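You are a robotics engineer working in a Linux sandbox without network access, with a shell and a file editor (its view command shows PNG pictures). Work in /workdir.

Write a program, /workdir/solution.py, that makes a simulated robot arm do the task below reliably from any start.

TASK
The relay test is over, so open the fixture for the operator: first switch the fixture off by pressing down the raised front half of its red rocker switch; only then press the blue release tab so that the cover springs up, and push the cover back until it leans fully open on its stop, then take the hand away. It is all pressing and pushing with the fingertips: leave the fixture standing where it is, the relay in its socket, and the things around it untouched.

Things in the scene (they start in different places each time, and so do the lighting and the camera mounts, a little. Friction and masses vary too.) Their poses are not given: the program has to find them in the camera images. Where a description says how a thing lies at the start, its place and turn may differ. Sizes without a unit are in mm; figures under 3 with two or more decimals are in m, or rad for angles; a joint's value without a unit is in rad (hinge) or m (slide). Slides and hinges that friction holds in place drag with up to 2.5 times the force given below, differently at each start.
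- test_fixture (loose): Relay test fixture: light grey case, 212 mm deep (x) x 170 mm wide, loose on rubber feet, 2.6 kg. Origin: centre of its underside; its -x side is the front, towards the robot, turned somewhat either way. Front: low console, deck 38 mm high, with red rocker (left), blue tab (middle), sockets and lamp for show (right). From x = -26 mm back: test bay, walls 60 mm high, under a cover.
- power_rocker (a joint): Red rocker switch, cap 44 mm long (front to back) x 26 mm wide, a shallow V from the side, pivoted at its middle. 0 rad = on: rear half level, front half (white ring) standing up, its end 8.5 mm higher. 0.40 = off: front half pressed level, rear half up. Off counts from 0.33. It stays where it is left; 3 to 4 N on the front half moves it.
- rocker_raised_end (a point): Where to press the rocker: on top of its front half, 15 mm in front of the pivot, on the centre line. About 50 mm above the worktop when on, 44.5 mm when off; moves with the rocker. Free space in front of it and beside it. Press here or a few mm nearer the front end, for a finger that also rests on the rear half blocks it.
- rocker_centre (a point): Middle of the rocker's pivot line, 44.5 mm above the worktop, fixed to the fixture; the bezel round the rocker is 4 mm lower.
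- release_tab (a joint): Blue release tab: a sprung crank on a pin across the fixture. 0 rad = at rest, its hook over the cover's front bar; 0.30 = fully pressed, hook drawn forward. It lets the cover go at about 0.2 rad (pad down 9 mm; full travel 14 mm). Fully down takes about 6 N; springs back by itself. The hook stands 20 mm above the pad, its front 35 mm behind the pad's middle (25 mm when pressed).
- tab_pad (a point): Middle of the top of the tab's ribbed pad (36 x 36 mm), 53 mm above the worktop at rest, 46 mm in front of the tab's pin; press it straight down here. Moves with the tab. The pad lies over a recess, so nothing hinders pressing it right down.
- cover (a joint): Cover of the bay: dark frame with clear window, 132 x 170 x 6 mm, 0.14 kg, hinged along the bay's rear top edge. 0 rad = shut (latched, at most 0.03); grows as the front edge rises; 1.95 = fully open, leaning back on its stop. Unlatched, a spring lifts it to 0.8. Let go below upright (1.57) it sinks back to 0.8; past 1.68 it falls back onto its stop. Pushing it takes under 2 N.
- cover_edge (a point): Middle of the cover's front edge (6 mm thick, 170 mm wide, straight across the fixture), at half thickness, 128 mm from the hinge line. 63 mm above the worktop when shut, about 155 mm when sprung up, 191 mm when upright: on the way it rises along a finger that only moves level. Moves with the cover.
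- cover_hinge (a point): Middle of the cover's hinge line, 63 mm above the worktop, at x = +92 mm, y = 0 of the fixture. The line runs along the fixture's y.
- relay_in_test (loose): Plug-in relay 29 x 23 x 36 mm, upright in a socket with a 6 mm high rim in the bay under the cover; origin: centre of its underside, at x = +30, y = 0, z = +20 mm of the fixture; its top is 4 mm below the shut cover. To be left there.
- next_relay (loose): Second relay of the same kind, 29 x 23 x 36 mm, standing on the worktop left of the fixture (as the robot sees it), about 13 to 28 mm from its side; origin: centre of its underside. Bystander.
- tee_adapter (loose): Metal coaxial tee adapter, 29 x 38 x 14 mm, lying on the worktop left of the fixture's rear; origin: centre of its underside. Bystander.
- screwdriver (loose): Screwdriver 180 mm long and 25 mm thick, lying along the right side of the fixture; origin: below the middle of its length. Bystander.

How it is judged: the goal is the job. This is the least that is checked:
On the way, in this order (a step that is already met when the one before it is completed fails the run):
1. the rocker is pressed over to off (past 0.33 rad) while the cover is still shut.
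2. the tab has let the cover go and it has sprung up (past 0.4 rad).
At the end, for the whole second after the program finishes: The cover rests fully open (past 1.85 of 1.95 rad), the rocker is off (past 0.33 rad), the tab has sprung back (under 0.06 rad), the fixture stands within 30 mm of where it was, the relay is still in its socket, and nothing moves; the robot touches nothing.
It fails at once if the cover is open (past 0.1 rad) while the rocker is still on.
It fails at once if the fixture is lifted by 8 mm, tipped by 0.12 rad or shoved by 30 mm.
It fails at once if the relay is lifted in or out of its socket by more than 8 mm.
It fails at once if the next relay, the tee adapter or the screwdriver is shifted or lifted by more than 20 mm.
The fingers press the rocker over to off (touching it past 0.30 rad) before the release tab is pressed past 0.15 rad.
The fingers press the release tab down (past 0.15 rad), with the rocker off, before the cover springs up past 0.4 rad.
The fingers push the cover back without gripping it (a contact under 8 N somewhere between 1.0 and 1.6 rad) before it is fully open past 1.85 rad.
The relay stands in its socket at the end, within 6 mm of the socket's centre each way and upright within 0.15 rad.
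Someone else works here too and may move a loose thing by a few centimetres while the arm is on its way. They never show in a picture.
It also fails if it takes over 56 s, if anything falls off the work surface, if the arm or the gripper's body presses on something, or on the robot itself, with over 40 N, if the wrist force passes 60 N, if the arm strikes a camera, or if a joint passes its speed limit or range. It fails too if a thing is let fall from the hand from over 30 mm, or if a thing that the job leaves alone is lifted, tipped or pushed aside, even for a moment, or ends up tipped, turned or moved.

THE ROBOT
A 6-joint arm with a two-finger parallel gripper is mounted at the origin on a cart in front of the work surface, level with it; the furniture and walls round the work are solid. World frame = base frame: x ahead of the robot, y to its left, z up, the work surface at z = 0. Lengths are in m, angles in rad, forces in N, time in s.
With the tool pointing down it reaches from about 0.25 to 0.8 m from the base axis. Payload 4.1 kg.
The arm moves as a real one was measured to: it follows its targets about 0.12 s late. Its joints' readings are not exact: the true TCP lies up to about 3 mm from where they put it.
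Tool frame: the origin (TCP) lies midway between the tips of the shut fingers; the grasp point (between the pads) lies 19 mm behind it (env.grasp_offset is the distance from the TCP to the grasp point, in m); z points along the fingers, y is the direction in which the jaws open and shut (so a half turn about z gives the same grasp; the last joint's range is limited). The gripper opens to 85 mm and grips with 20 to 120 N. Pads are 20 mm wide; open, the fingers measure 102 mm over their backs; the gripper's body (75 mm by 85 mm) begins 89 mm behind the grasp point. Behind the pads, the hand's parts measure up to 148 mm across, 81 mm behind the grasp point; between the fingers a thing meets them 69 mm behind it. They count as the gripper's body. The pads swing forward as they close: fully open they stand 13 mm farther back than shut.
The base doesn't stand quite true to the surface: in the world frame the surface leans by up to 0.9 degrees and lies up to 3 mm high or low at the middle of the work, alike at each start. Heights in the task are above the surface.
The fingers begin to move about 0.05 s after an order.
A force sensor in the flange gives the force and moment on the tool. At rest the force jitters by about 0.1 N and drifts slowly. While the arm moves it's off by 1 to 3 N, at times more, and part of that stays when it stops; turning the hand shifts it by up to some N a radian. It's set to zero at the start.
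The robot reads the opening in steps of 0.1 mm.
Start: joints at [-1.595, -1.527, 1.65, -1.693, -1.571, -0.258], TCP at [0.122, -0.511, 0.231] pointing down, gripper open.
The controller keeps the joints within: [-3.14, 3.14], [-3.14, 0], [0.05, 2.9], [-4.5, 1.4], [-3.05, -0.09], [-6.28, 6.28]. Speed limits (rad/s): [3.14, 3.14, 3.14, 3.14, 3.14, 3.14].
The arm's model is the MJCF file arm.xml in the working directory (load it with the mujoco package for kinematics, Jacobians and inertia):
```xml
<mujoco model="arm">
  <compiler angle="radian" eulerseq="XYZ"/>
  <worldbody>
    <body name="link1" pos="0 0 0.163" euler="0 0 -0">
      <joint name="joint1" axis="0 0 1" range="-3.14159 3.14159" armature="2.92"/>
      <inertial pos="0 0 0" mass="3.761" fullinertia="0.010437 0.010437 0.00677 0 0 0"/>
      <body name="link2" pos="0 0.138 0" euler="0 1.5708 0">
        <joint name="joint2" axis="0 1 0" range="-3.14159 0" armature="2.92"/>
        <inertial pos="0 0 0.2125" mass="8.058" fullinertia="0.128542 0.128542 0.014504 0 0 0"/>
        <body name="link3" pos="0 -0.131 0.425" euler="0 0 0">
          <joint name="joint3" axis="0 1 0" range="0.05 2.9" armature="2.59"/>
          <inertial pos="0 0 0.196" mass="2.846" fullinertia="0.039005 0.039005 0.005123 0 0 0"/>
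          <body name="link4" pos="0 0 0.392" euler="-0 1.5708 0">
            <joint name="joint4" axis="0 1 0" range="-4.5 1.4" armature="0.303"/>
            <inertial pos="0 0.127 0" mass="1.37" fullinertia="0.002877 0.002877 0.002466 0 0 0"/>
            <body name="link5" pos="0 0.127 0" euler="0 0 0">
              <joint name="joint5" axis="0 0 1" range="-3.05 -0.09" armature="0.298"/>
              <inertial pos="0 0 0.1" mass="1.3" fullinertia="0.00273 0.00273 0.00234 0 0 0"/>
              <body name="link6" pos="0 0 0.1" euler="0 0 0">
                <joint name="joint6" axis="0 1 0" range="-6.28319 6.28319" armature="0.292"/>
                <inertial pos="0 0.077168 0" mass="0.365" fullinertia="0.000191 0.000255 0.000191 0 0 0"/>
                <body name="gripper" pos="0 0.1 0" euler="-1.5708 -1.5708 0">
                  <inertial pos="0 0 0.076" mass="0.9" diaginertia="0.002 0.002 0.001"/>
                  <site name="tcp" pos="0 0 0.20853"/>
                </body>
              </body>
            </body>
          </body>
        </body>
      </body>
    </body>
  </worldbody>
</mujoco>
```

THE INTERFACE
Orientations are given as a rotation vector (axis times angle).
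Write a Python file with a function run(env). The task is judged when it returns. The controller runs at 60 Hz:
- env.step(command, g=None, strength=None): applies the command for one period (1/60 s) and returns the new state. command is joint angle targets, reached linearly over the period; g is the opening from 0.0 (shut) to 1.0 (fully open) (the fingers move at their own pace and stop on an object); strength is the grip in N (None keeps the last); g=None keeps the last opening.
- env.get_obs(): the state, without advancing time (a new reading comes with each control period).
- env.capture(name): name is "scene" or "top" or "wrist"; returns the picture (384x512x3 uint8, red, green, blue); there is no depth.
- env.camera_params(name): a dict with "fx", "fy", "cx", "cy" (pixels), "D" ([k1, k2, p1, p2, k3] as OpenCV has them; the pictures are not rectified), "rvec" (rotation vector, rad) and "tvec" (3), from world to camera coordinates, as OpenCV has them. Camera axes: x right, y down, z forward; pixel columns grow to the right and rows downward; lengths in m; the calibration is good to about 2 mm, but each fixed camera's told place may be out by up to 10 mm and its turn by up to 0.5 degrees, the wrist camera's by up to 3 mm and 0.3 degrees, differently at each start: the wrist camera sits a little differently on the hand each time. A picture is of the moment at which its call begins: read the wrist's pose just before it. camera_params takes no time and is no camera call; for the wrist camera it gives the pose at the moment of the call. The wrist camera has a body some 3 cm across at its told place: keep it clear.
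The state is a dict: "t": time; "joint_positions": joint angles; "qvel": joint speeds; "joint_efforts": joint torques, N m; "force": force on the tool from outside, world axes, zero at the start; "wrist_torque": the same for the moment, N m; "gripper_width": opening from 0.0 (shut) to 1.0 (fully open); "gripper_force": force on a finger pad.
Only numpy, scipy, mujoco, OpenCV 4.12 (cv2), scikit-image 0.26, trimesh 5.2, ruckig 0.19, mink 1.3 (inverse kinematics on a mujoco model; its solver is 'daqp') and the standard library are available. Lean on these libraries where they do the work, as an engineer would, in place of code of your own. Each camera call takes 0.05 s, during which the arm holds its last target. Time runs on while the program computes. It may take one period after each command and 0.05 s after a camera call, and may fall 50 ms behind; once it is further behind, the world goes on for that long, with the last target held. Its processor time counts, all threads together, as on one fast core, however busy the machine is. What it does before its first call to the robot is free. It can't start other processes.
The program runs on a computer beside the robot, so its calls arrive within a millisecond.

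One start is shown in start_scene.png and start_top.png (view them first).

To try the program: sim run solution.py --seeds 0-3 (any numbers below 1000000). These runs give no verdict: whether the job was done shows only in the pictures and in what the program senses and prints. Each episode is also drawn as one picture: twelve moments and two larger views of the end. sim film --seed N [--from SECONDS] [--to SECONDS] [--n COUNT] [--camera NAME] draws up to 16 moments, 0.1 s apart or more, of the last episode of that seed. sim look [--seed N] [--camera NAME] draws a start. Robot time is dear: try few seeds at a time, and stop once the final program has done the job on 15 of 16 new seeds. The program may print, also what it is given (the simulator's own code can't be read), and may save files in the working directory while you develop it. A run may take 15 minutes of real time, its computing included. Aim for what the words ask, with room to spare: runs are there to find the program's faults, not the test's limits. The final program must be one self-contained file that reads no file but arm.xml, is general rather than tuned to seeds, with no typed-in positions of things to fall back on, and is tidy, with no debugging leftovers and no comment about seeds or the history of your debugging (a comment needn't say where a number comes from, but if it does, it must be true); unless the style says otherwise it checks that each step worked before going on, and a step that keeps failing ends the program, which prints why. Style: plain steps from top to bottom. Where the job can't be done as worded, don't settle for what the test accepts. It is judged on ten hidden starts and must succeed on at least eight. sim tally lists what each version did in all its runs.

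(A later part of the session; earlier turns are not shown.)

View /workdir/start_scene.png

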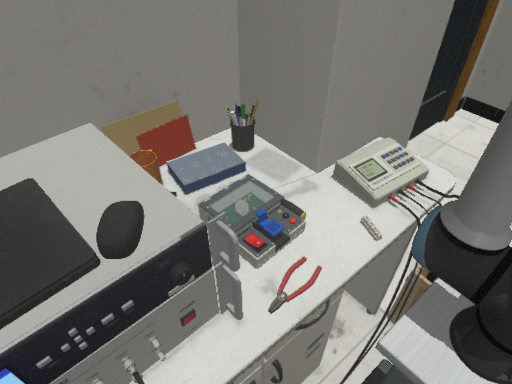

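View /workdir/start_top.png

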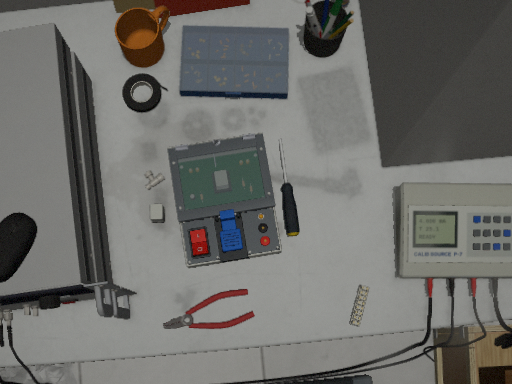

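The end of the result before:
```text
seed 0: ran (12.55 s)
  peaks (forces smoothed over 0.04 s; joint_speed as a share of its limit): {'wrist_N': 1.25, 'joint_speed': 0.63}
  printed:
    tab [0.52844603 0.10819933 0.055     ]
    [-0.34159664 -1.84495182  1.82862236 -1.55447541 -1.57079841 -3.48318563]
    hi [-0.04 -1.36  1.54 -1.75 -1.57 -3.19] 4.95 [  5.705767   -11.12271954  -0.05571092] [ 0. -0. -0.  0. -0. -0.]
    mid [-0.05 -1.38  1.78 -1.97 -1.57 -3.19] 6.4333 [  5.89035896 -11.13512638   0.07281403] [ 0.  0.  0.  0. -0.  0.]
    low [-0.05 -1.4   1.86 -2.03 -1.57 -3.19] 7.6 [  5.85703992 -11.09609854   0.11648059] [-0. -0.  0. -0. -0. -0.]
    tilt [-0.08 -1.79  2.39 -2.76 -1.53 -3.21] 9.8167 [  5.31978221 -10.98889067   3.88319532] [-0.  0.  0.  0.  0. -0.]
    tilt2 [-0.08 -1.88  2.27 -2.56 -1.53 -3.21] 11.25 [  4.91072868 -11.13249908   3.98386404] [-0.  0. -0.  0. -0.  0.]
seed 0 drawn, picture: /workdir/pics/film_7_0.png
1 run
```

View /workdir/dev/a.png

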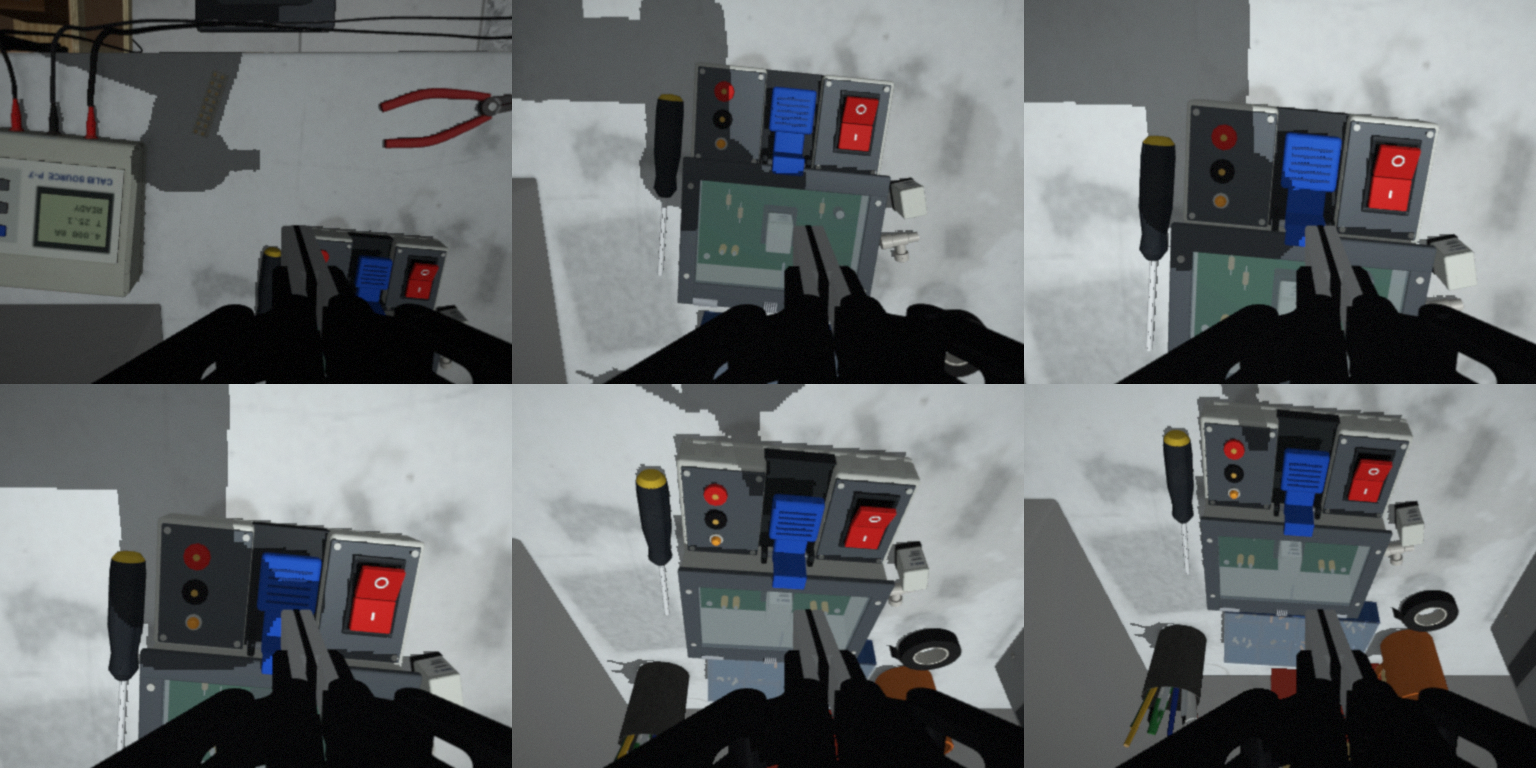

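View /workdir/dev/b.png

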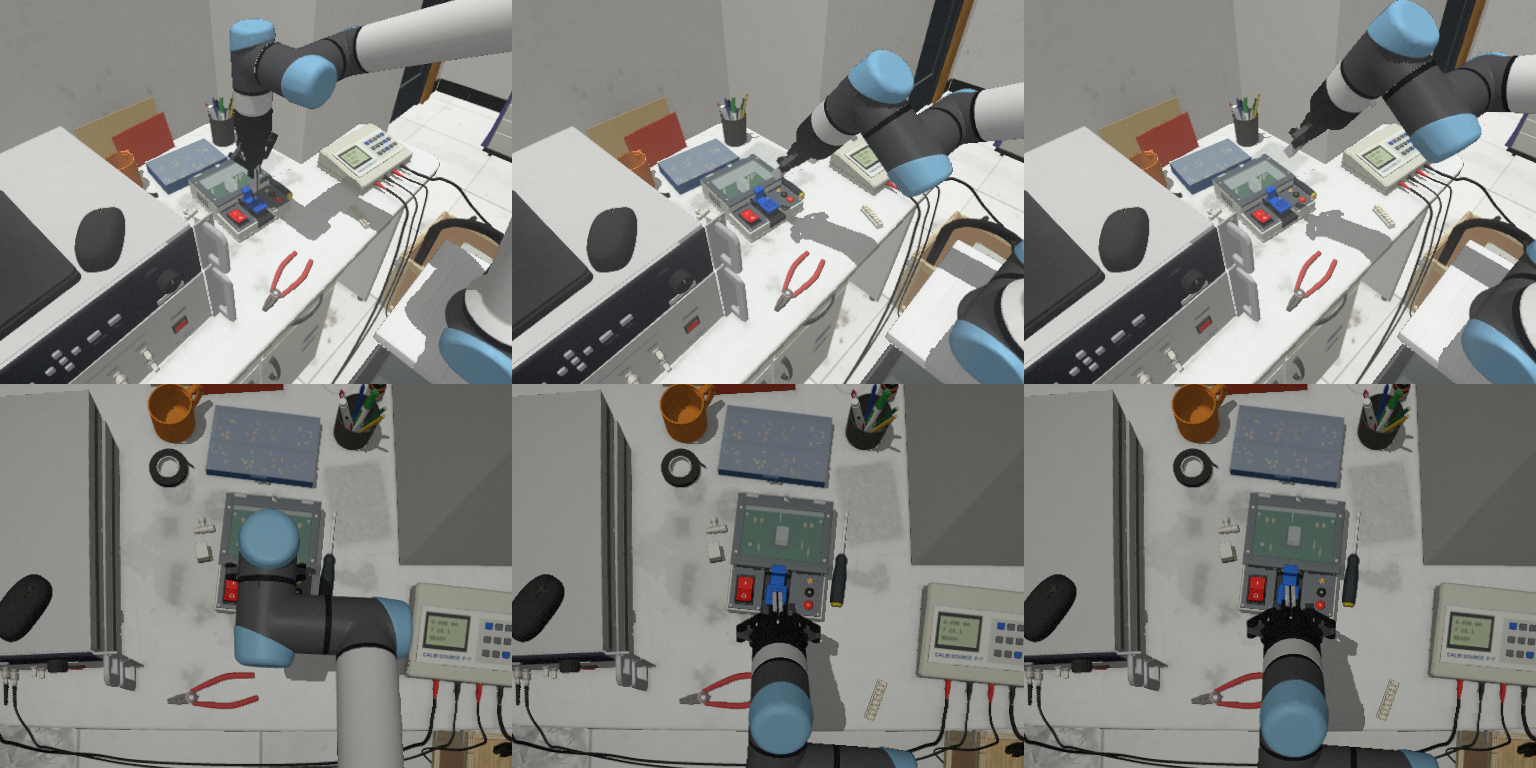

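```bash
cd /workdir; cat > dev/v2.py <<'E'
import numpy as np, cv2, pickle, glob
L=pickle.load(open(sorted(glob.glob('dev/p1_*.pkl'))[-1],'rb'))
out=[]
for d in L[2:6]:
    p,im=d['wrist']
    K=np.array([[p['fx'],0,p['cx']],[0,p['fy'],p['cy']],[0,0,1]])
    s=0.00025
    xs=np.arange(0.60,0.47,-s); ys=np.arange(0.22,0.0,-s)
    X,Y=np.meshgrid(xs,ys,indexing='ij')
    P=np.stack([X,Y,0*X+0.048],-1).reshape(-1,3)
    uv=cv2.projectPoints(P,p['rvec'],p['tvec'],K,p['D'])[0].reshape(*X.shape,2).astype(np.float32)
    o=cv2.remap(im,uv[...,0],uv[...,1],cv2.INTER_CUBIC)
    out.append(o)
cv2.imwrite('dev/a.png',np.vstack([np.hstack(out[:2]),np.hstack(out[2:])])[...,::-1])
E
python dev/v2.py
```

View /workdir/dev/a.png

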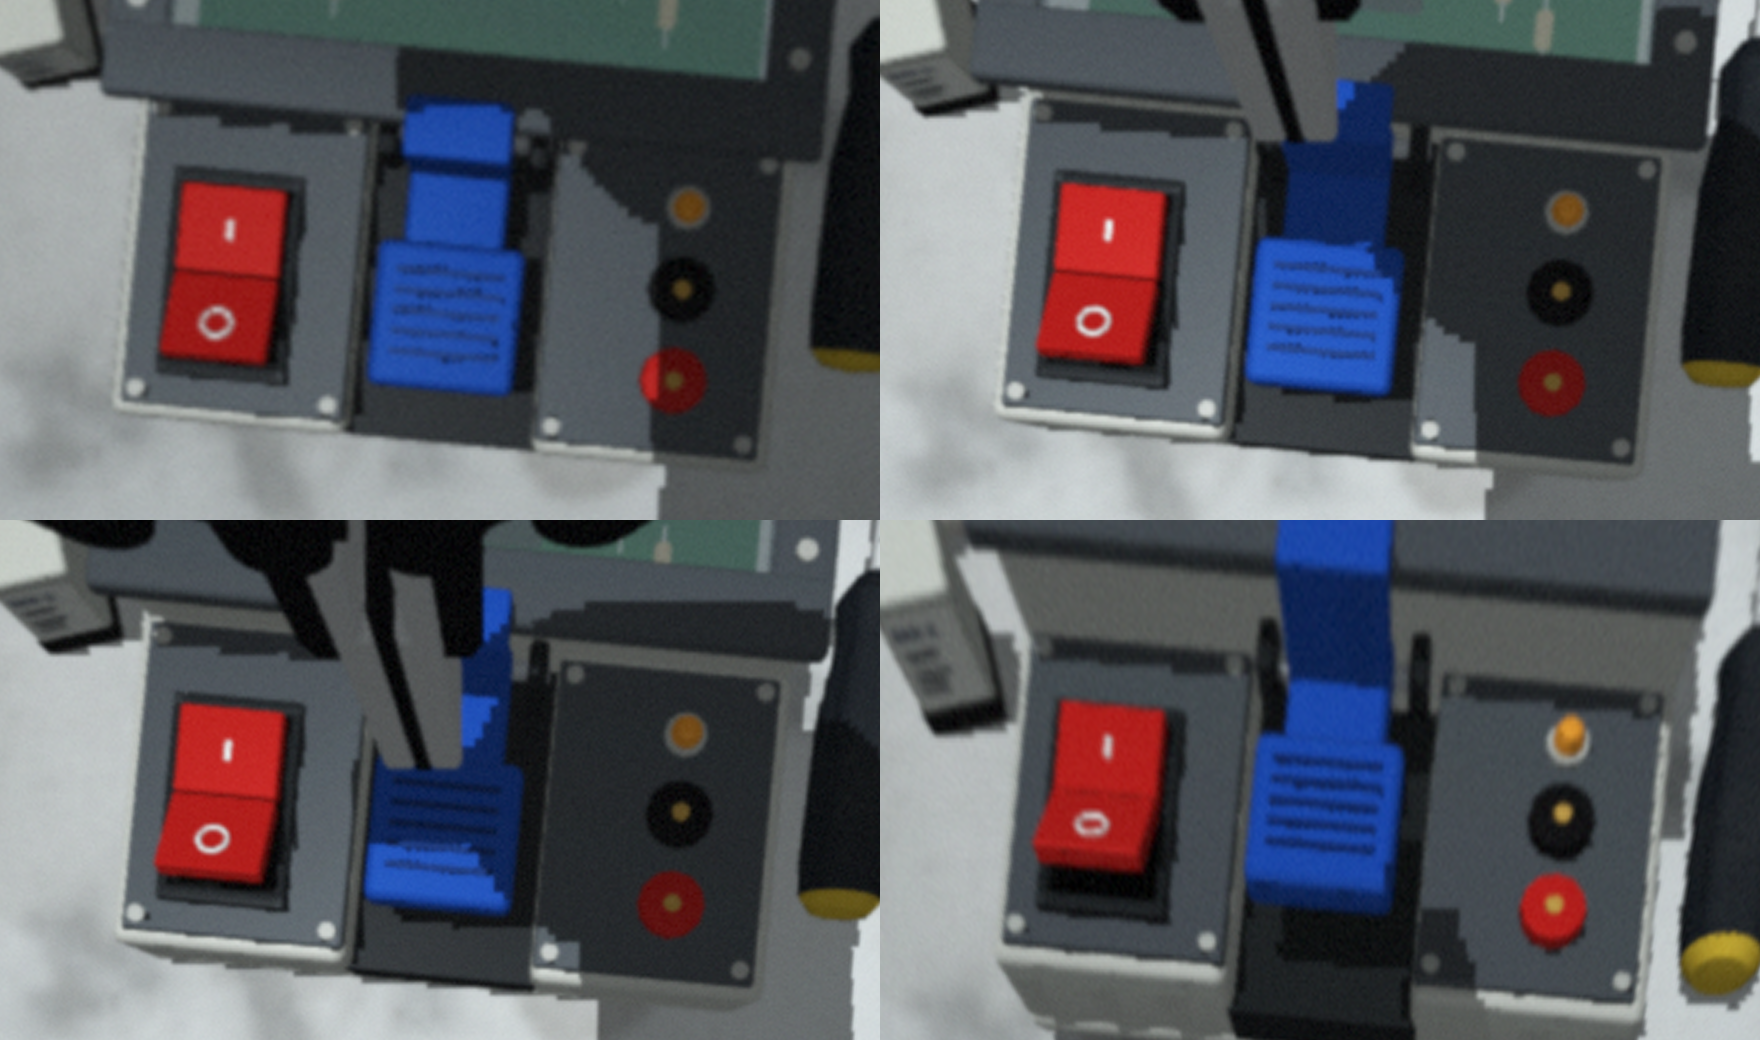

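```bash
cd /workdir; cat > solution.py <<'E'
"""Open the relay test fixture: rocker off, release tab down, cover back, hand away."""
import cv2
import mink
import mujoco
import numpy as np
from ruckig import InputParameter, Ruckig, Trajectory
from scipy.spatial.transform import Rotation

DT = 1 / 60
TRIES = 3

ROCKER = np.array([-0.070, 0.055, 0.0445])
PAD = np.array([-0.076, 0.0, 0.053])
SOCKET = np.array([-0.088, -0.058, 0.044])
HINGE = np.array([0.092, 0.0, 0.063])

STANDBY = np.array([0.42, -0.08, 0.28])
STANDBY_JOINTS = np.array([-0.5, -1.9, 2.0, -2.0, -1.5, -3.6])
FINGER_HALF_WIDTH = 0.010
PUSH_TILT = 0.75


class StepFailed(Exception):
    pass


class Fixture:
    def __init__(self, origin, yaw):
        self.origin, self.yaw = origin, yaw

    def world(self, points):
        return self.origin + Rotation.from_euler("z", self.yaw).apply(points)


def hand(yaw, tilt=0.0):
    return Rotation.from_euler("ZY", [yaw, np.pi - tilt])


def profile(start, goal, speed, acceleration):
    request = InputParameter(len(start))
    request.current_position, request.target_position = start, goal
    request.max_velocity, request.max_acceleration = speed, acceleration
    request.max_jerk = 8 * np.asarray(acceleration)
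    trajectory = Trajectory(len(start))
    Ruckig(len(start)).calculate(request, trajectory)
    times = np.append(np.arange(DT, trajectory.duration, DT), trajectory.duration)
    return np.array([trajectory.at_time(t)[0] for t in times])


class Arm:
    def __init__(self, env):
        self.env = env
        self.kinematics = mink.Configuration(mujoco.MjModel.from_xml_path("arm.xml"))
        self.task = mink.FrameTask("tcp", "site", position_cost=1.0, orientation_cost=1.0)
        self.state = env.get_obs()
        self.target = np.array(self.state["joint_positions"])

    def pose(self, joints):
        self.kinematics.update(joints)
        pose = self.kinematics.get_transform_frame_to_world("tcp", "site")
        return pose.translation(), Rotation.from_matrix(pose.rotation().as_matrix())

    def solve(self, position, rotation, guess):
        self.kinematics.update(guess)
        self.task.set_target(mink.SE3.from_rotation_and_translation(
            mink.SO3.from_matrix(rotation.as_matrix()), position))
        for _ in range(40):
            step = mink.solve_ik(self.kinematics, [self.task], 1.0, "daqp", damping=1e-6)
            self.kinematics.integrate_inplace(step, 1.0)
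            if np.linalg.norm(self.task.compute_error(self.kinematics)) < 2e-5:
                return self.kinematics.q.copy()
        raise StepFailed(f"the arm cannot reach {np.round(position, 3)}")

    def command(self, joints):
        self.target = joints
        self.state = self.env.step(joints, g=0.0)

    def track(self, position, rotation):
        self.command(self.solve(position, rotation, self.target))

    def wait(self, seconds):
        for _ in range(round(seconds / DT)):
            self.command(self.target)

    def resting_force(self):
        readings = []
        for _ in range(8):
            self.command(self.target)
            readings.append(self.state["force"])
        return np.mean(readings, axis=0)

    def swing_to(self, position, rotation, guess):
        goal = self.solve(position, rotation, guess)
        for joints in profile(self.target, goal, [1.0] * 5 + [2.0], [2.0] * 5 + [4.0]):
            self.command(joints)
        self.wait(0.3)

    def move_to(self, position, rotation, settle=0.3):
        start, start_rotation = self.pose(self.target)
        turn = (rotation * start_rotation.inv()).as_rotvec()
        length = max(np.linalg.norm(position - start), 0.25 * np.linalg.norm(turn), 1e-4)
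        for share in profile([0.0], [length], [0.2], [0.6])[:, 0] / length:
            self.track(start + share * (position - start),
                       Rotation.from_rotvec(share * turn) * start_rotation)
        self.wait(settle)

    def press(self, lowest, force_limit):
        start, rotation = self.pose(self.target)
        zero = self.resting_force()
        for z in np.arange(start[2], lowest, -0.006 * DT):
            self.track(np.append(start[:2], z), rotation)
            if np.linalg.norm(self.state["force"] - zero) > force_limit:
                self.target = np.array(self.state["joint_positions"])
                break
        self.wait(0.3)
        height = self.pose(self.state["joint_positions"])[0][2]
        self.move_to(start, rotation, settle=0.0)
        return height


class Picture:
    def __init__(self, env, camera):
        p = env.camera_params(camera)
        self.rgb = env.capture(camera).astype(np.float32)
        self.matrix = np.array([[p["fx"], 0, p["cx"]], [0, p["fy"], p["cy"]], [0, 0, 1]])
        self.distortion, self.rvec, self.tvec = (np.array(p[k], float) for k in ("D", "rvec", "tvec"))
        self.to_world = Rotation.from_rotvec(self.rvec).inv()
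        self.eye = -self.to_world.apply(self.tvec)

    def colours(self, points):
        pixels = cv2.projectPoints(points.reshape(-1, 3), self.rvec, self.tvec, self.matrix, self.distortion)[0]
        pixels = pixels.reshape(-1, points.shape[-2], 2).astype(np.float32)
        return cv2.remap(self.rgb, pixels, None, cv2.INTER_LINEAR).reshape(points.shape)

    def on_plane(self, pixels, height):
        flat = cv2.undistortPoints(pixels.astype(float), self.matrix, self.distortion).reshape(-1, 2)
        rays = self.to_world.apply(np.column_stack([flat, np.ones(len(flat))]))
        return (self.eye + rays * (height - self.eye[2]) / rays[:, 2:])[:, :2]

    def red_patches(self, height, smallest, largest):
        r, g, b = cv2.split(self.rgb)
        red = (r > 2.0 * np.maximum(g, b)) & (r > 30)
        outlines, _ = cv2.findContours(red.astype(np.uint8), cv2.RETR_EXTERNAL, cv2.CHAIN_APPROX_SIMPLE)
        centres = []
        for outline in outlines:
            if cv2.contourArea(outline) > 12:
                m = cv2.moments((1000 * self.on_plane(outline, height)).astype(np.float32))
                if smallest < m["m00"] < largest:
                    centres.append(np.array([m["m10"], m["m01"]]) / m["m00"] / 1000)
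        return centres


def find_fixture(picture):
    span = (ROCKER - SOCKET)[:2]
    pad_points = PAD + [[x, y, 0] for x in (-0.012, -0.006, 0) for y in (-0.01, 0, 0.01)]
    sockets = picture.red_patches(SOCKET[2], 80, 330)
    for rocker in picture.red_patches(ROCKER[2] + 0.002, 750, 1500):
        for socket in sockets:
            seen = rocker - socket
            if abs(np.linalg.norm(seen) - np.linalg.norm(span)) > 0.006:
                continue
            yaw = np.arctan2(span[0] * seen[1] - span[1] * seen[0], span @ seen)
            origin = np.append(rocker, ROCKER[2]) - Rotation.from_euler("z", yaw).apply(ROCKER)
            fixture = Fixture(origin, yaw)
            r, g, b = picture.colours(fixture.world(pad_points)).T
            if np.mean((b > 1.4 * g) & (b > 2 * r)) > 0.5:
                print("  found", origin.round(4), round(yaw, 3), np.linalg.norm(seen).round(4))
                return fixture
    return None


def pushing_point(angle):
    along = np.array([-np.cos(angle), 0, np.sin(angle)])
    under = np.array([-np.sin(angle), 0, -np.cos(angle)])
    corner = HINGE + 0.116 * along + 0.003 * under
    return corner - FINGER_HALF_WIDTH * np.array([np.cos(PUSH_TILT), 0, np.sin(PUSH_TILT)])


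def run(env):
    arm = Arm(env)
    arm.swing_to(STANDBY, hand(0, 0.3), STANDBY_JOINTS)
    fixture = find_fixture(Picture(env, "top"))
    arm.move_to(fixture.world([PAD[0], 0, 0.20]), hand(fixture.yaw, 0.3))
    fixture = find_fixture(Picture(env, "wrist"))
    arm.move_to(fixture.world([PAD[0] + 0.015, 0, 0.11]), hand(fixture.yaw))
    fixture = find_fixture(Picture(env, "wrist"))
    arm.move_to(fixture.world([ROCKER[0] - 0.019, ROCKER[1], 0.085]), hand(fixture.yaw), 0)
    arm.move_to(fixture.world([ROCKER[0] - 0.019, ROCKER[1], 0.063]), hand(fixture.yaw))
    Picture(env, "wrist")
    print("rocker", arm.press(0.036, 15))
    arm.move_to(fixture.world([ROCKER[0] - 0.019, ROCKER[1], 0.085]), hand(fixture.yaw), 0)
    arm.move_to(fixture.world([PAD[0] + 0.015, 0, 0.11]), hand(fixture.yaw))
    fixture = find_fixture(Picture(env, "wrist"))
    arm.move_to(fixture.world([PAD[0] - 0.005, 0, 0.063]), hand(fixture.yaw))
    Picture(env, "wrist")
    print("tab", arm.press(0.032, 12))
    arm.move_to(fixture.world([PAD[0] - 0.005, 0, 0.10]), hand(fixture.yaw), 0)
    arm.move_to(fixture.world([-0.07, 0, 0.20]), hand(fixture.yaw, PUSH_TILT))
    find_fixture(Picture(env, "wrist"))
    arm.move_to(fixture.world(pushing_point(0.55)), hand(fixture.yaw, PUSH_TILT))
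    Picture(env, "wrist")
    zero = arm.resting_force()
    for angle in profile([0.55], [1.84], [0.4], [1.5])[:, 0]:
        arm.track(fixture.world(pushing_point(angle)), hand(fixture.yaw, PUSH_TILT))
        if np.linalg.norm(arm.state["force"] - zero) > 8:
            print("blocked", angle)
            break
    arm.wait(0.4)
    arm.move_to(fixture.world([-0.07, 0, 0.20]), hand(fixture.yaw, PUSH_TILT))
    find_fixture(Picture(env, "wrist"))
    arm.move_to(STANDBY, hand(0, 0.3))
    Picture(env, "wrist")
E
cat > dev/rec.py <<'E'
import pickle, time, numpy as np
src=open('/workdir/solution.py').read()
S={'__name__':'solution'}; exec(compile(src,'solution.py','exec'),S)
EXTRA=True
class Rec:
    def __init__(s,env): s.env=env; s.steps=[]; s.pics=[]
    def get_obs(s): return s.env.get_obs()
    def step(s,c,g=None,strength=None):
        o=s.env.step(c,g=g); s.steps.append((np.array(c),o)); return o
    def camera_params(s,n): return s.env.camera_params(n)
    def capture(s,n):
        p=s.env.camera_params(n); im=s.env.capture(n); d={'name':n,'t':s.env.get_obs()['t'],n:(p,im)}
        if EXTRA:
            for k in ('top','scene'):
                if k!=n: d[k]=(s.env.camera_params(k),s.env.capture(k))
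        s.pics.append(d); return im
def run(env):
    r=Rec(env)
    try: S['run'](r)
    finally:
        f='/workdir/dev/r_%d.pkl'%int(time.time()*1000); print(f)
        pickle.dump((r.steps,r.pics),open(f,'wb'))
E
sim run dev/rec.py --seeds 0
```

```text
seed 0: ran (32.13 s)
  peaks (forces smoothed over 0.04 s; joint_speed as a share of its limit): {'wrist_N': 16.09, 'joint_speed': 0.63}
  printed:
      found [0.5988 0.1026 0.    ] -0.089 0.1154
      found [0.598  0.1031 0.    ] -0.088 0.1162
      found [0.5974 0.1039 0.    ] -0.081 0.116
    rocker 0.04783838192750825
      found [0.5977 0.1037 0.    ] -0.082 0.1161
    tab 0.044255830571234694
      found [0.5984 0.1028 0.    ] -0.092 0.1169
      found [0.5984 0.1028 0.    ] -0.092 0.1169
    /workdir/dev/r_1799215776216.pkl
seed 0 drawn, picture: /workdir/pics/film_8_0.png
1 run
```

View /workdir/pics/film_8_0.png

```bash
cd /workdir; cat > dev/v3.py <<'E'
import numpy as np, cv2, pickle, glob, sys, mujoco
f=sys.argv[1] if len(sys.argv)>1 else sorted(glob.glob('dev/r_*.pkl'))[-1]
steps,pics=pickle.load(open(f,'rb'))
ims=[d[d['name']][1] for d in pics][1:]
while len(ims)%3: ims.append(0*ims[0])
cv2.imwrite('dev/a.png',np.vstack([np.hstack(ims[i:i+3]) for i in range(0,len(ims),3)])[...,::-1])
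if 'scene' in pics[-2]:
  ims=[pics[i][k][1] for k in ('scene','top') for i in (6,8,9)]
  cv2.imwrite('dev/b.png',np.vstack([np.hstack(ims[:3]),np.hstack(ims[3:])])[...,::-1])
m=mujoco.MjModel.from_xml_path('arm.xml'); d=mujoco.MjData(m)
def fk(q): d.qpos[:]=q; mujoco.mj_kinematics(m,d); return d.site_xpos[0].copy()
for i,(c,o) in enumerate(steps):
    p=fk(o['joint_positions'])
    if (p[2]<0.06 and i%5==0) or (o['t']>20 and i%20==0): print('%.2f'%o['t'],(1000*p).round(1),'%.1f'%(1000*fk(c)[2]),o['force'].round(1))
E
python dev/v3.py
```

View /workdir/dev/a.png

View /workdir/dev/b.png

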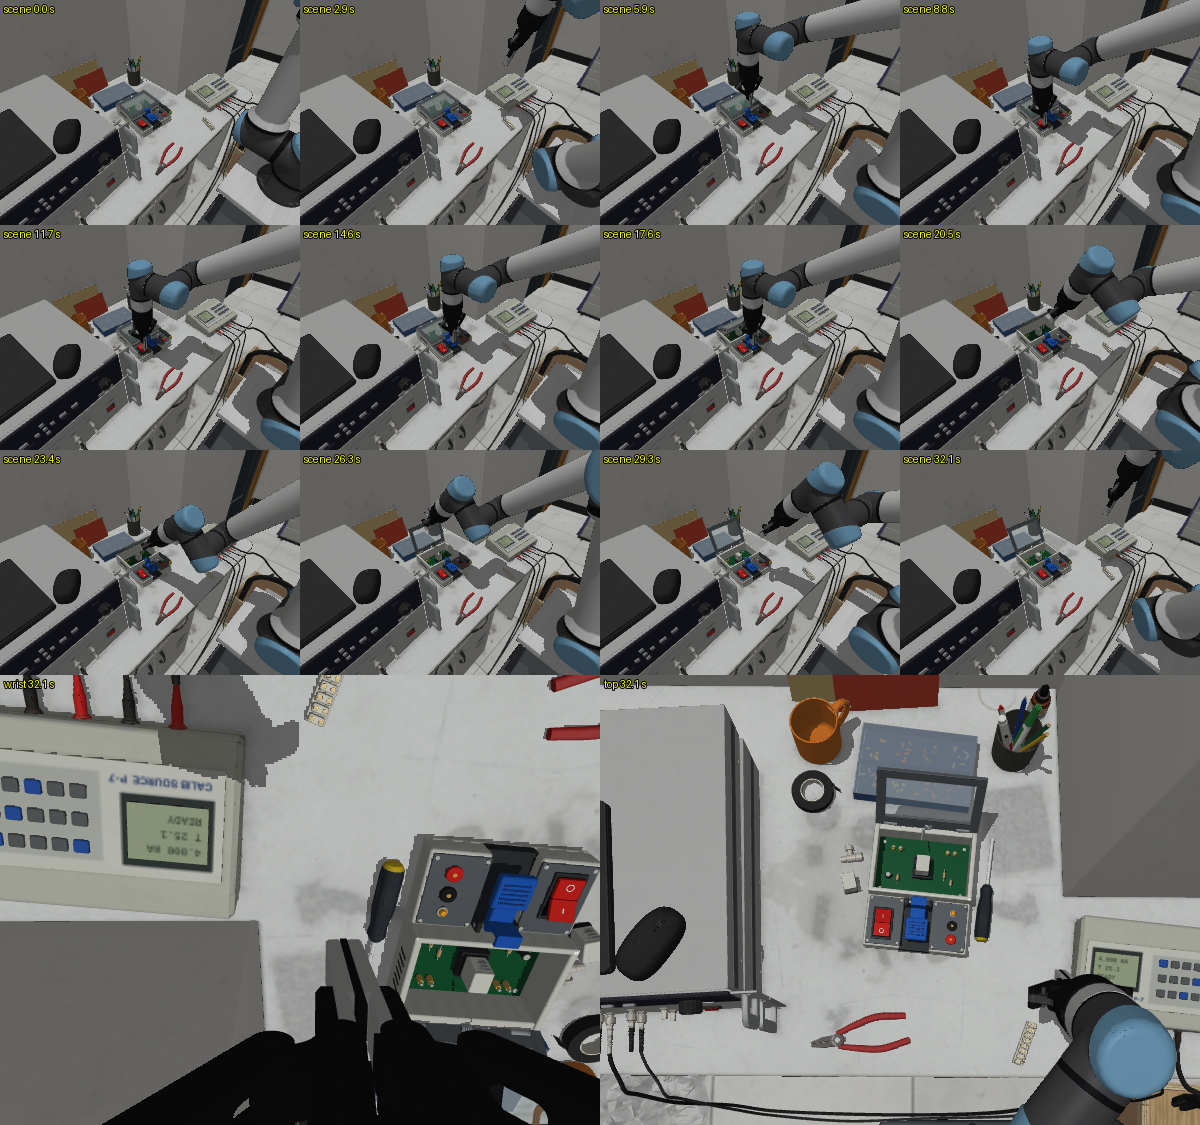

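```text
8.82 [513.2 165.9  59.8] 59.1 [  5.2 -11.4  -0.3]
8.90 [513.2 165.9  59.3] 58.6 [  5.3 -11.7  -0.1]
8.98 [513.2 165.9  58.8] 58.1 [  5.2 -11.9   0.4]
9.07 [513.2 165.9  58.3] 57.6 [  5.3 -12.   -0.1]
9.15 [513.2 165.9  57.8] 57.1 [  5.4 -11.9   0.1]
9.23 [513.2 165.9  57.3] 56.6 [  5.3 -11.8   0.1]
9.32 [513.2 165.9  56.8] 56.1 [  5.4 -11.8   0.1]
9.40 [513.2 165.9  56.3] 55.6 [  5.7 -11.8   0.1]
9.48 [513.2 165.9  55.8] 55.1 [  4.7 -11.8   3.6]
9.57 [513.3 165.9  55.6] 54.6 [  2.5 -12.    7.8]
9.65 [513.2 165.9  55.1] 54.1 [  1.1 -12.4   8.2]
9.73 [513.1 165.9  54.6] 53.6 [ -0.  -11.9   8. ]
9.82 [512.9 165.9  54. ] 53.1 [ -0.8 -11.9   8.2]
9.90 [512.8 166.   53.5] 52.6 [ -2.  -11.7   8.4]
9.98 [512.7 166.   52.9] 52.1 [ -1.7 -11.9   8. ]
10.07 [512.7 166.   52.4] 51.6 [ -2.1 -11.9   8.1]
10.15 [512.7 166.   51.9] 51.1 [ -2.1 -11.4   7.5]
10.23 [512.7 166.   51.4] 50.6 [ -1.8 -11.6   7.5]
10.32 [512.7 166.   50.8] 50.1 [ -0.8 -11.9   7. ]
10.40 [512.8 166.   50.4] 49.6 [ -0.6 -11.4   6.9]
10.48 [512.7 166.   49.8] 49.1 [ -0.6 -11.3   6.5]
10.57 [512.8 166.   49.4] 48.6 [ -0.8 -11.6   6.6]
10.65 [512.8 166.   48.9] 48.1 [ -0.7 -11.2   6.7]
10.73 [512.8 166.   48.4] 47.6 [ -0.9 -11.4   6.3]
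10.82 [512.8 166.   47.9] 47.1 [ -1.4 -11.3   7.2]
10.90 [512.8 166.1  47.7] 47.7 [ -4.  -11.5  14.7]
10.98 [512.7 166.1  47.8] 47.7 [  0.8 -11.8   6.1]
11.07 [512.7 166.1  47.8] 47.7 [  1.9 -11.6   4.8]
11.15 [512.7 166.1  47.8] 47.7 [  2.1 -11.7   4.4]
11.23 [512.7 166.1  47.8] 48.2 [  2.4 -11.5   4.1]
11.32 [512.7 166.   48.2] 51.2 [  5.2 -11.9  -0.5]
11.40 [512.7 166.   50.5] 56.4 [  5.3 -11.9  -0.4]
11.48 [512.9 165.9  54.8] 61.1 [  5.4 -11.6  -1. ]
11.57 [513.1 165.9  59.3] 62.9 [  5.5 -11.4   0. ]
15.45 [516.9 110.4  59.6] 58.9 [  5.7 -11.6   0.2]
15.53 [516.9 110.4  59.1] 58.4 [  5.3 -11.9  -0. ]
15.62 [516.9 110.4  58.6] 57.9 [  5.8 -12.    0.4]
15.70 [516.9 110.4  58.1] 57.4 [  5.5 -11.7   0.2]
15.78 [516.9 110.4  57.6] 56.9 [  6.  -11.5  -0. ]
15.87 [516.9 110.4  57.1] 56.4 [  5.5 -11.4   0.1]
15.95 [516.9 110.4  56.6] 55.9 [  5.6 -11.3   0.1]
16.03 [516.9 110.4  56.1] 55.4 [  4.6 -11.5   1.9]
16.12 [516.8 110.4  55.6] 54.9 [  3.2 -11.3   2.6]
16.20 [516.8 110.4  55.1] 54.4 [  2.5 -11.6   3.1]
16.28 [516.7 110.4  54.6] 53.9 [  1.5 -11.2   3.6]
16.37 [516.7 110.4  54.1] 53.4 [  1.2 -11.5   4.3]
16.45 [516.7 110.4  53.6] 52.9 [  0.9 -11.3   4.1]
16.53 [516.6 110.5  53.1] 52.4 [  0.4 -11.3   4.7]
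16.62 [516.6 110.5  52.6] 51.9 [  0.  -11.3   4.9]
16.70 [516.6 110.5  52.1] 51.4 [ -0.6 -11.1   5. ]
16.78 [516.5 110.5  51.5] 50.9 [ -0.4 -11.3   5. ]
16.87 [516.5 110.5  51.1] 50.4 [ -0.6 -11.1   5.1]
16.95 [516.5 110.5  50.5] 49.9 [ -0.8 -11.4   5.2]
17.03 [516.5 110.5  50. ] 49.4 [ -1.1 -11.3   5.4]
17.12 [516.5 110.5  49.5] 48.9 [ -0.5 -11.1   5.3]
17.20 [516.5 110.5  49. ] 48.4 [ -0.6 -11.5   5. ]
17.28 [516.5 110.5  48.5] 47.9 [  0.6 -11.    3.7]
17.37 [516.5 110.5  48.1] 47.4 [ -0.8 -11.3   5.7]
17.45 [516.5 110.5  47.6] 46.9 [ -1.4 -11.3   6.1]
17.53 [516.5 110.5  47.1] 46.4 [ -1.6 -11.4   5.4]
17.62 [516.4 110.5  46.5] 45.9 [ -2.  -11.3   5.8]
17.70 [516.4 110.5  46. ] 45.4 [ -2.4 -11.2   6.1]
17.78 [516.4 110.5  45.5] 44.9 [ -2.7 -11.1   6.4]
17.87 [516.3 110.5  45. ] 44.4 [ -2.9 -11.1   6.6]
17.95 [516.3 110.5  44.5] 43.9 [ -3.1 -10.7   6.7]
18.03 [516.3 110.5  44. ] 44.1 [ -4.1 -11.   10.1]
18.12 [516.2 110.6  44.1] 44.1 [ -1.8 -11.1   8.5]
18.20 [516.1 110.6  44.2] 44.1 [ -0.2 -11.3   6.4]
18.28 [516.1 110.6  44.2] 44.1 [  0.6 -11.4   6.3]
18.37 [516.1 110.6  44.3] 44.2 [  0.2 -11.6   6.5]
18.45 [516.1 110.6  44.4] 46.0 [  0.3 -11.6   6.2]
18.53 [516.1 110.6  45.9] 51.0 [  1.6 -11.5   5.6]
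18.62 [516.5 110.5  49.9] 57.2 [  4.6 -11.4   3.3]
18.70 [517.  110.4  55.4] 61.7 [  6.9 -12.1   0.8]
18.78 [517.  110.4  59.9] 63.0 [  5.5 -11.3   0.4]
20.20 [521.6 110.  140. ] 152.0 [  5.4 -12.    2.4]
20.53 [525.6 109.7 175.4] 187.0 [  4.7 -11.7   4.1]
20.87 [527.7 109.5 198.3] 200.0 [  3.8 -11.5   4.7]
21.35 [527.9 109.5 200. ] 200.0 [  3.9 -11.7   4.8]
21.68 [533.8 109.  191.1] 178.7 [  3.7 -11.1   5.8]
22.02 [564.2 106.5 142.8] 126.8 [  4.5 -11.4   4.8]
22.35 [581.3 105.  114.8] 114.3 [  4.1 -11.    4.9]
22.83 [581.9 105.  114.3] 114.3 [  4.3 -11.3   5.7]
23.17 [582.6 105.  115.5] 118.0 [  3.8 -11.3   4.8]
23.50 [589.9 104.4 126.2] 130.3 [  4.  -11.2   4.8]
23.83 [600.  103.6 137.9] 141.5 [  4.4 -11.6   5. ]
24.17 [611.5 102.6 148. ] 151.2 [  3.3 -11.6   5. ]
24.50 [624.3 101.5 156.6] 159.2 [  3.2 -11.9   4.8]
24.83 [638.1 100.4 163.5] 165.4 [  3.5 -11.4   4.9]
25.17 [652.7  99.2 168.4] 169.6 [  3.7 -11.6   4.9]
25.50 [667.9  97.9 171.3] 171.9 [  3.8 -11.4   5.1]
25.83 [683.2  96.7 172.2] 172.0 [  4.1 -11.8   5.5]
26.17 [698.6  95.4 171. ] 170.2 [  3.7 -11.6   5. ]
26.50 [709.3  94.5 168.9] 168.8 [  3.8 -11.6   5.5]
26.83 [709.9  94.5 168.8] 168.8 [  3.8 -11.6   5.5]
27.17 [705.9  94.8 169.4] 171.0 [  4.7 -11.7   5.1]
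27.50 [658.8  98.7 177.6] 181.3 [  4.6 -10.8   5.7]
27.83 [593.5 104.1 188.9] 192.5 [  3.8 -10.8   5.1]
28.17 [537.8 108.7 198.6] 199.8 [  4.1 -10.9   5.2]
28.50 [528.  109.5 200. ] 200.0 [  4.4 -11.9   5.1]
28.98 [526.7 107.6 200.6] 203.1 [  4.8 -10.9   4.6]
29.32 [507.   72.1 215.4] 223.3 [  4.2 -11.4   5.3]
29.65 [476.4  17.9 238.4] 246.2 [  5.2 -10.8   2.8]
29.98 [445.3 -36.5 261.4] 269.1 [  6.5 -10.4   2.6]
30.32 [422.4 -76.3 278.4] 280.0 [  5.7 -11.6   2.5]
30.65 [420. -80. 280.] 280.0 [  6.2 -10.7   2.2]
```

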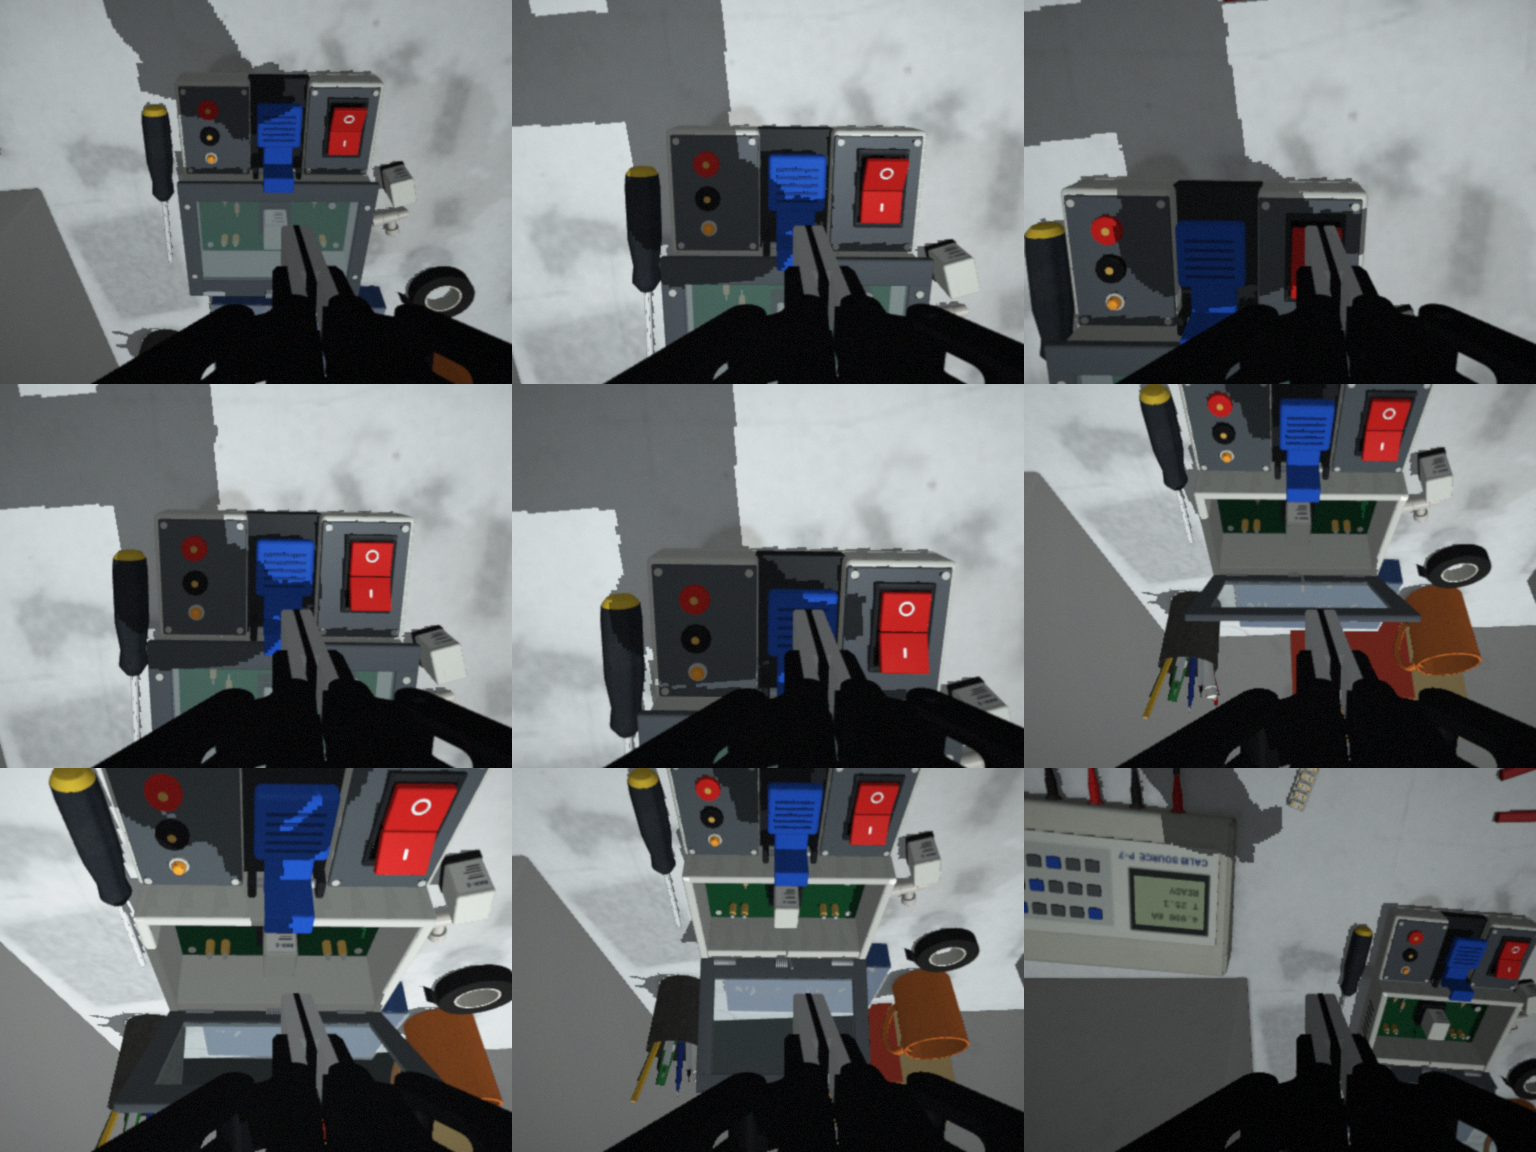

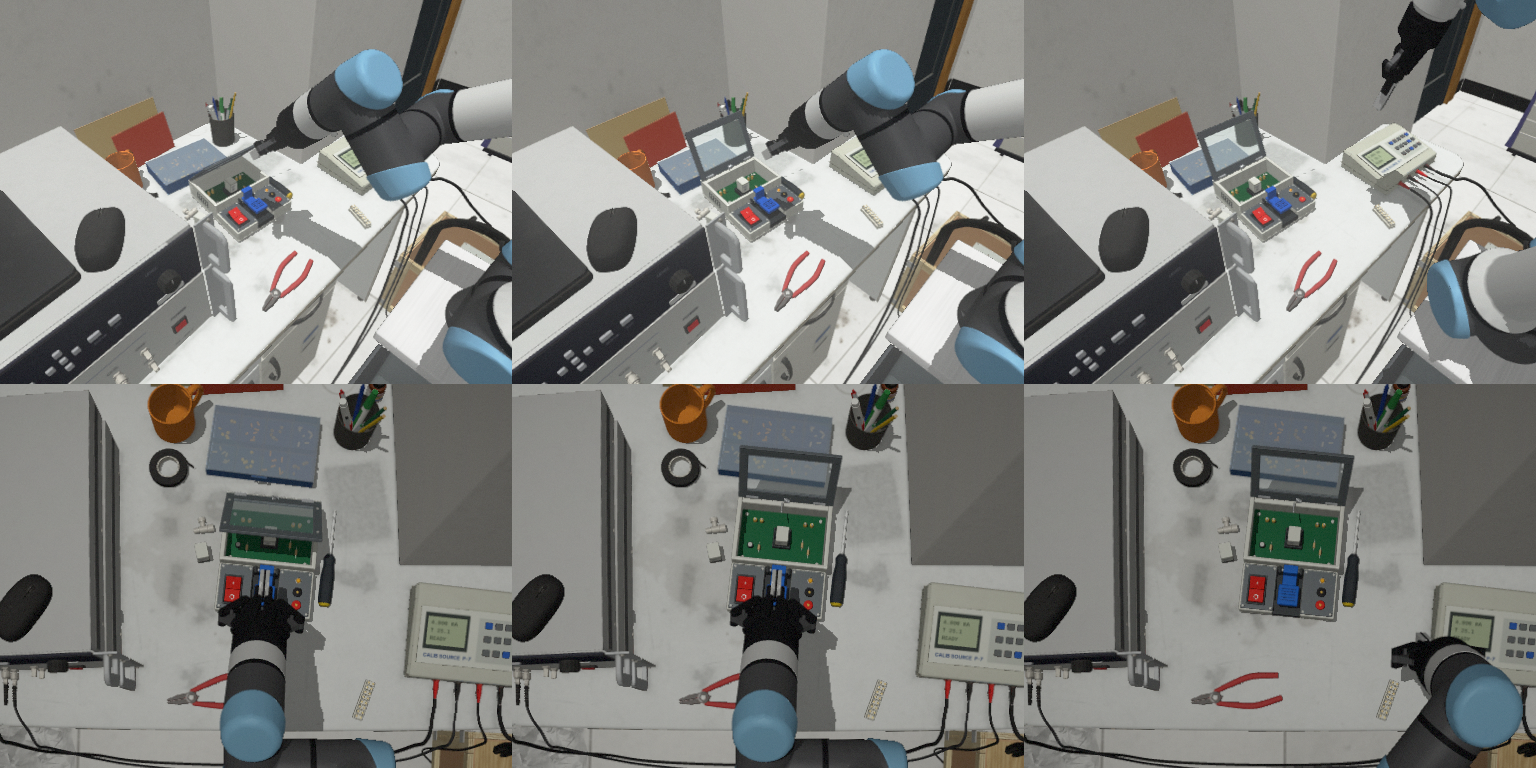

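```bash
cd /workdir; cat > dev/common.py <<'E'
import sys; sys.path.insert(0,'/workdir')
import numpy as np, cv2, pickle, glob, solution as S
class E:
    def __init__(s,d): s.d=d
    def camera_params(s,n): return s.d[n][0]
    def capture(s,n): return s.d[n][1]
def pic(d,n): return S.Picture(E(d),n)
E
cat > dev/v4.py <<'E'
from common import *
steps,pics=pickle.load(open(sorted(glob.glob('dev/r_*.pkl'))[-1],'rb'))
ft=S.find_fixture(pic(pics[0],'top')); fw=S.find_fixture(pic(pics[2],'wrist')); fw.origin[2]=0.003
def cov(P,f,a):
    r,y=np.meshgrid(np.arange(0.16,-0.02,-0.0005),np.arange(0.11,-0.11,-0.0005),indexing='ij')
    pts=S.HINGE+np.stack([-r*np.cos(a),y,r*np.sin(a)],-1)
    o=P.colours(f.world(pts.reshape(-1,3)).reshape(pts.shape)).astype(np.uint8).copy()
    for rr in (0.128,0.108,0): cv2.line(o,(0,int((0.16-rr)*2000)),(40,int((0.16-rr)*2000)),(255,0,0))
    for yy in (0.085,0.07,-0.07,-0.085): cv2.line(o,(int((0.11-yy)*2000),0),(int((0.11-yy)*2000),50),(255,0,0))
    return o
a=np.hstack([cov(pic(pics[0],'top'),ft,0),cov(pic(pics[6],'top'),ft,0.8),cov(pic(pics[9],'top'),ft,1.95),cov(pic(pics[1],'wrist'),fw,0)])
def rk(P,f):
    x,y=np.meshgrid(np.arange(0.03,-0.03,-1/6000)[:360],np.arange(0.0366,-0.0366,-1/6000)[:440],indexing='ij')
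    pts=S.ROCKER+np.stack([x,y,0*x],-1)
    return P.colours(f.world(pts.reshape(-1,3)).reshape(pts.shape)).astype(np.uint8).copy()
b=np.hstack([rk(pic(pics[i],'wrist'),fw) for i in (1,2,4,5)])
cv2.imwrite('dev/a.png',np.vstack([a,b])[...,::-1])
E
python dev/v4.py
```

View /workdir/dev/a.png

```text
  found [0.5988 0.1026 0.    ] -0.089 0.1154
  found [0.5974 0.1039 0.    ] -0.081 0.116
```

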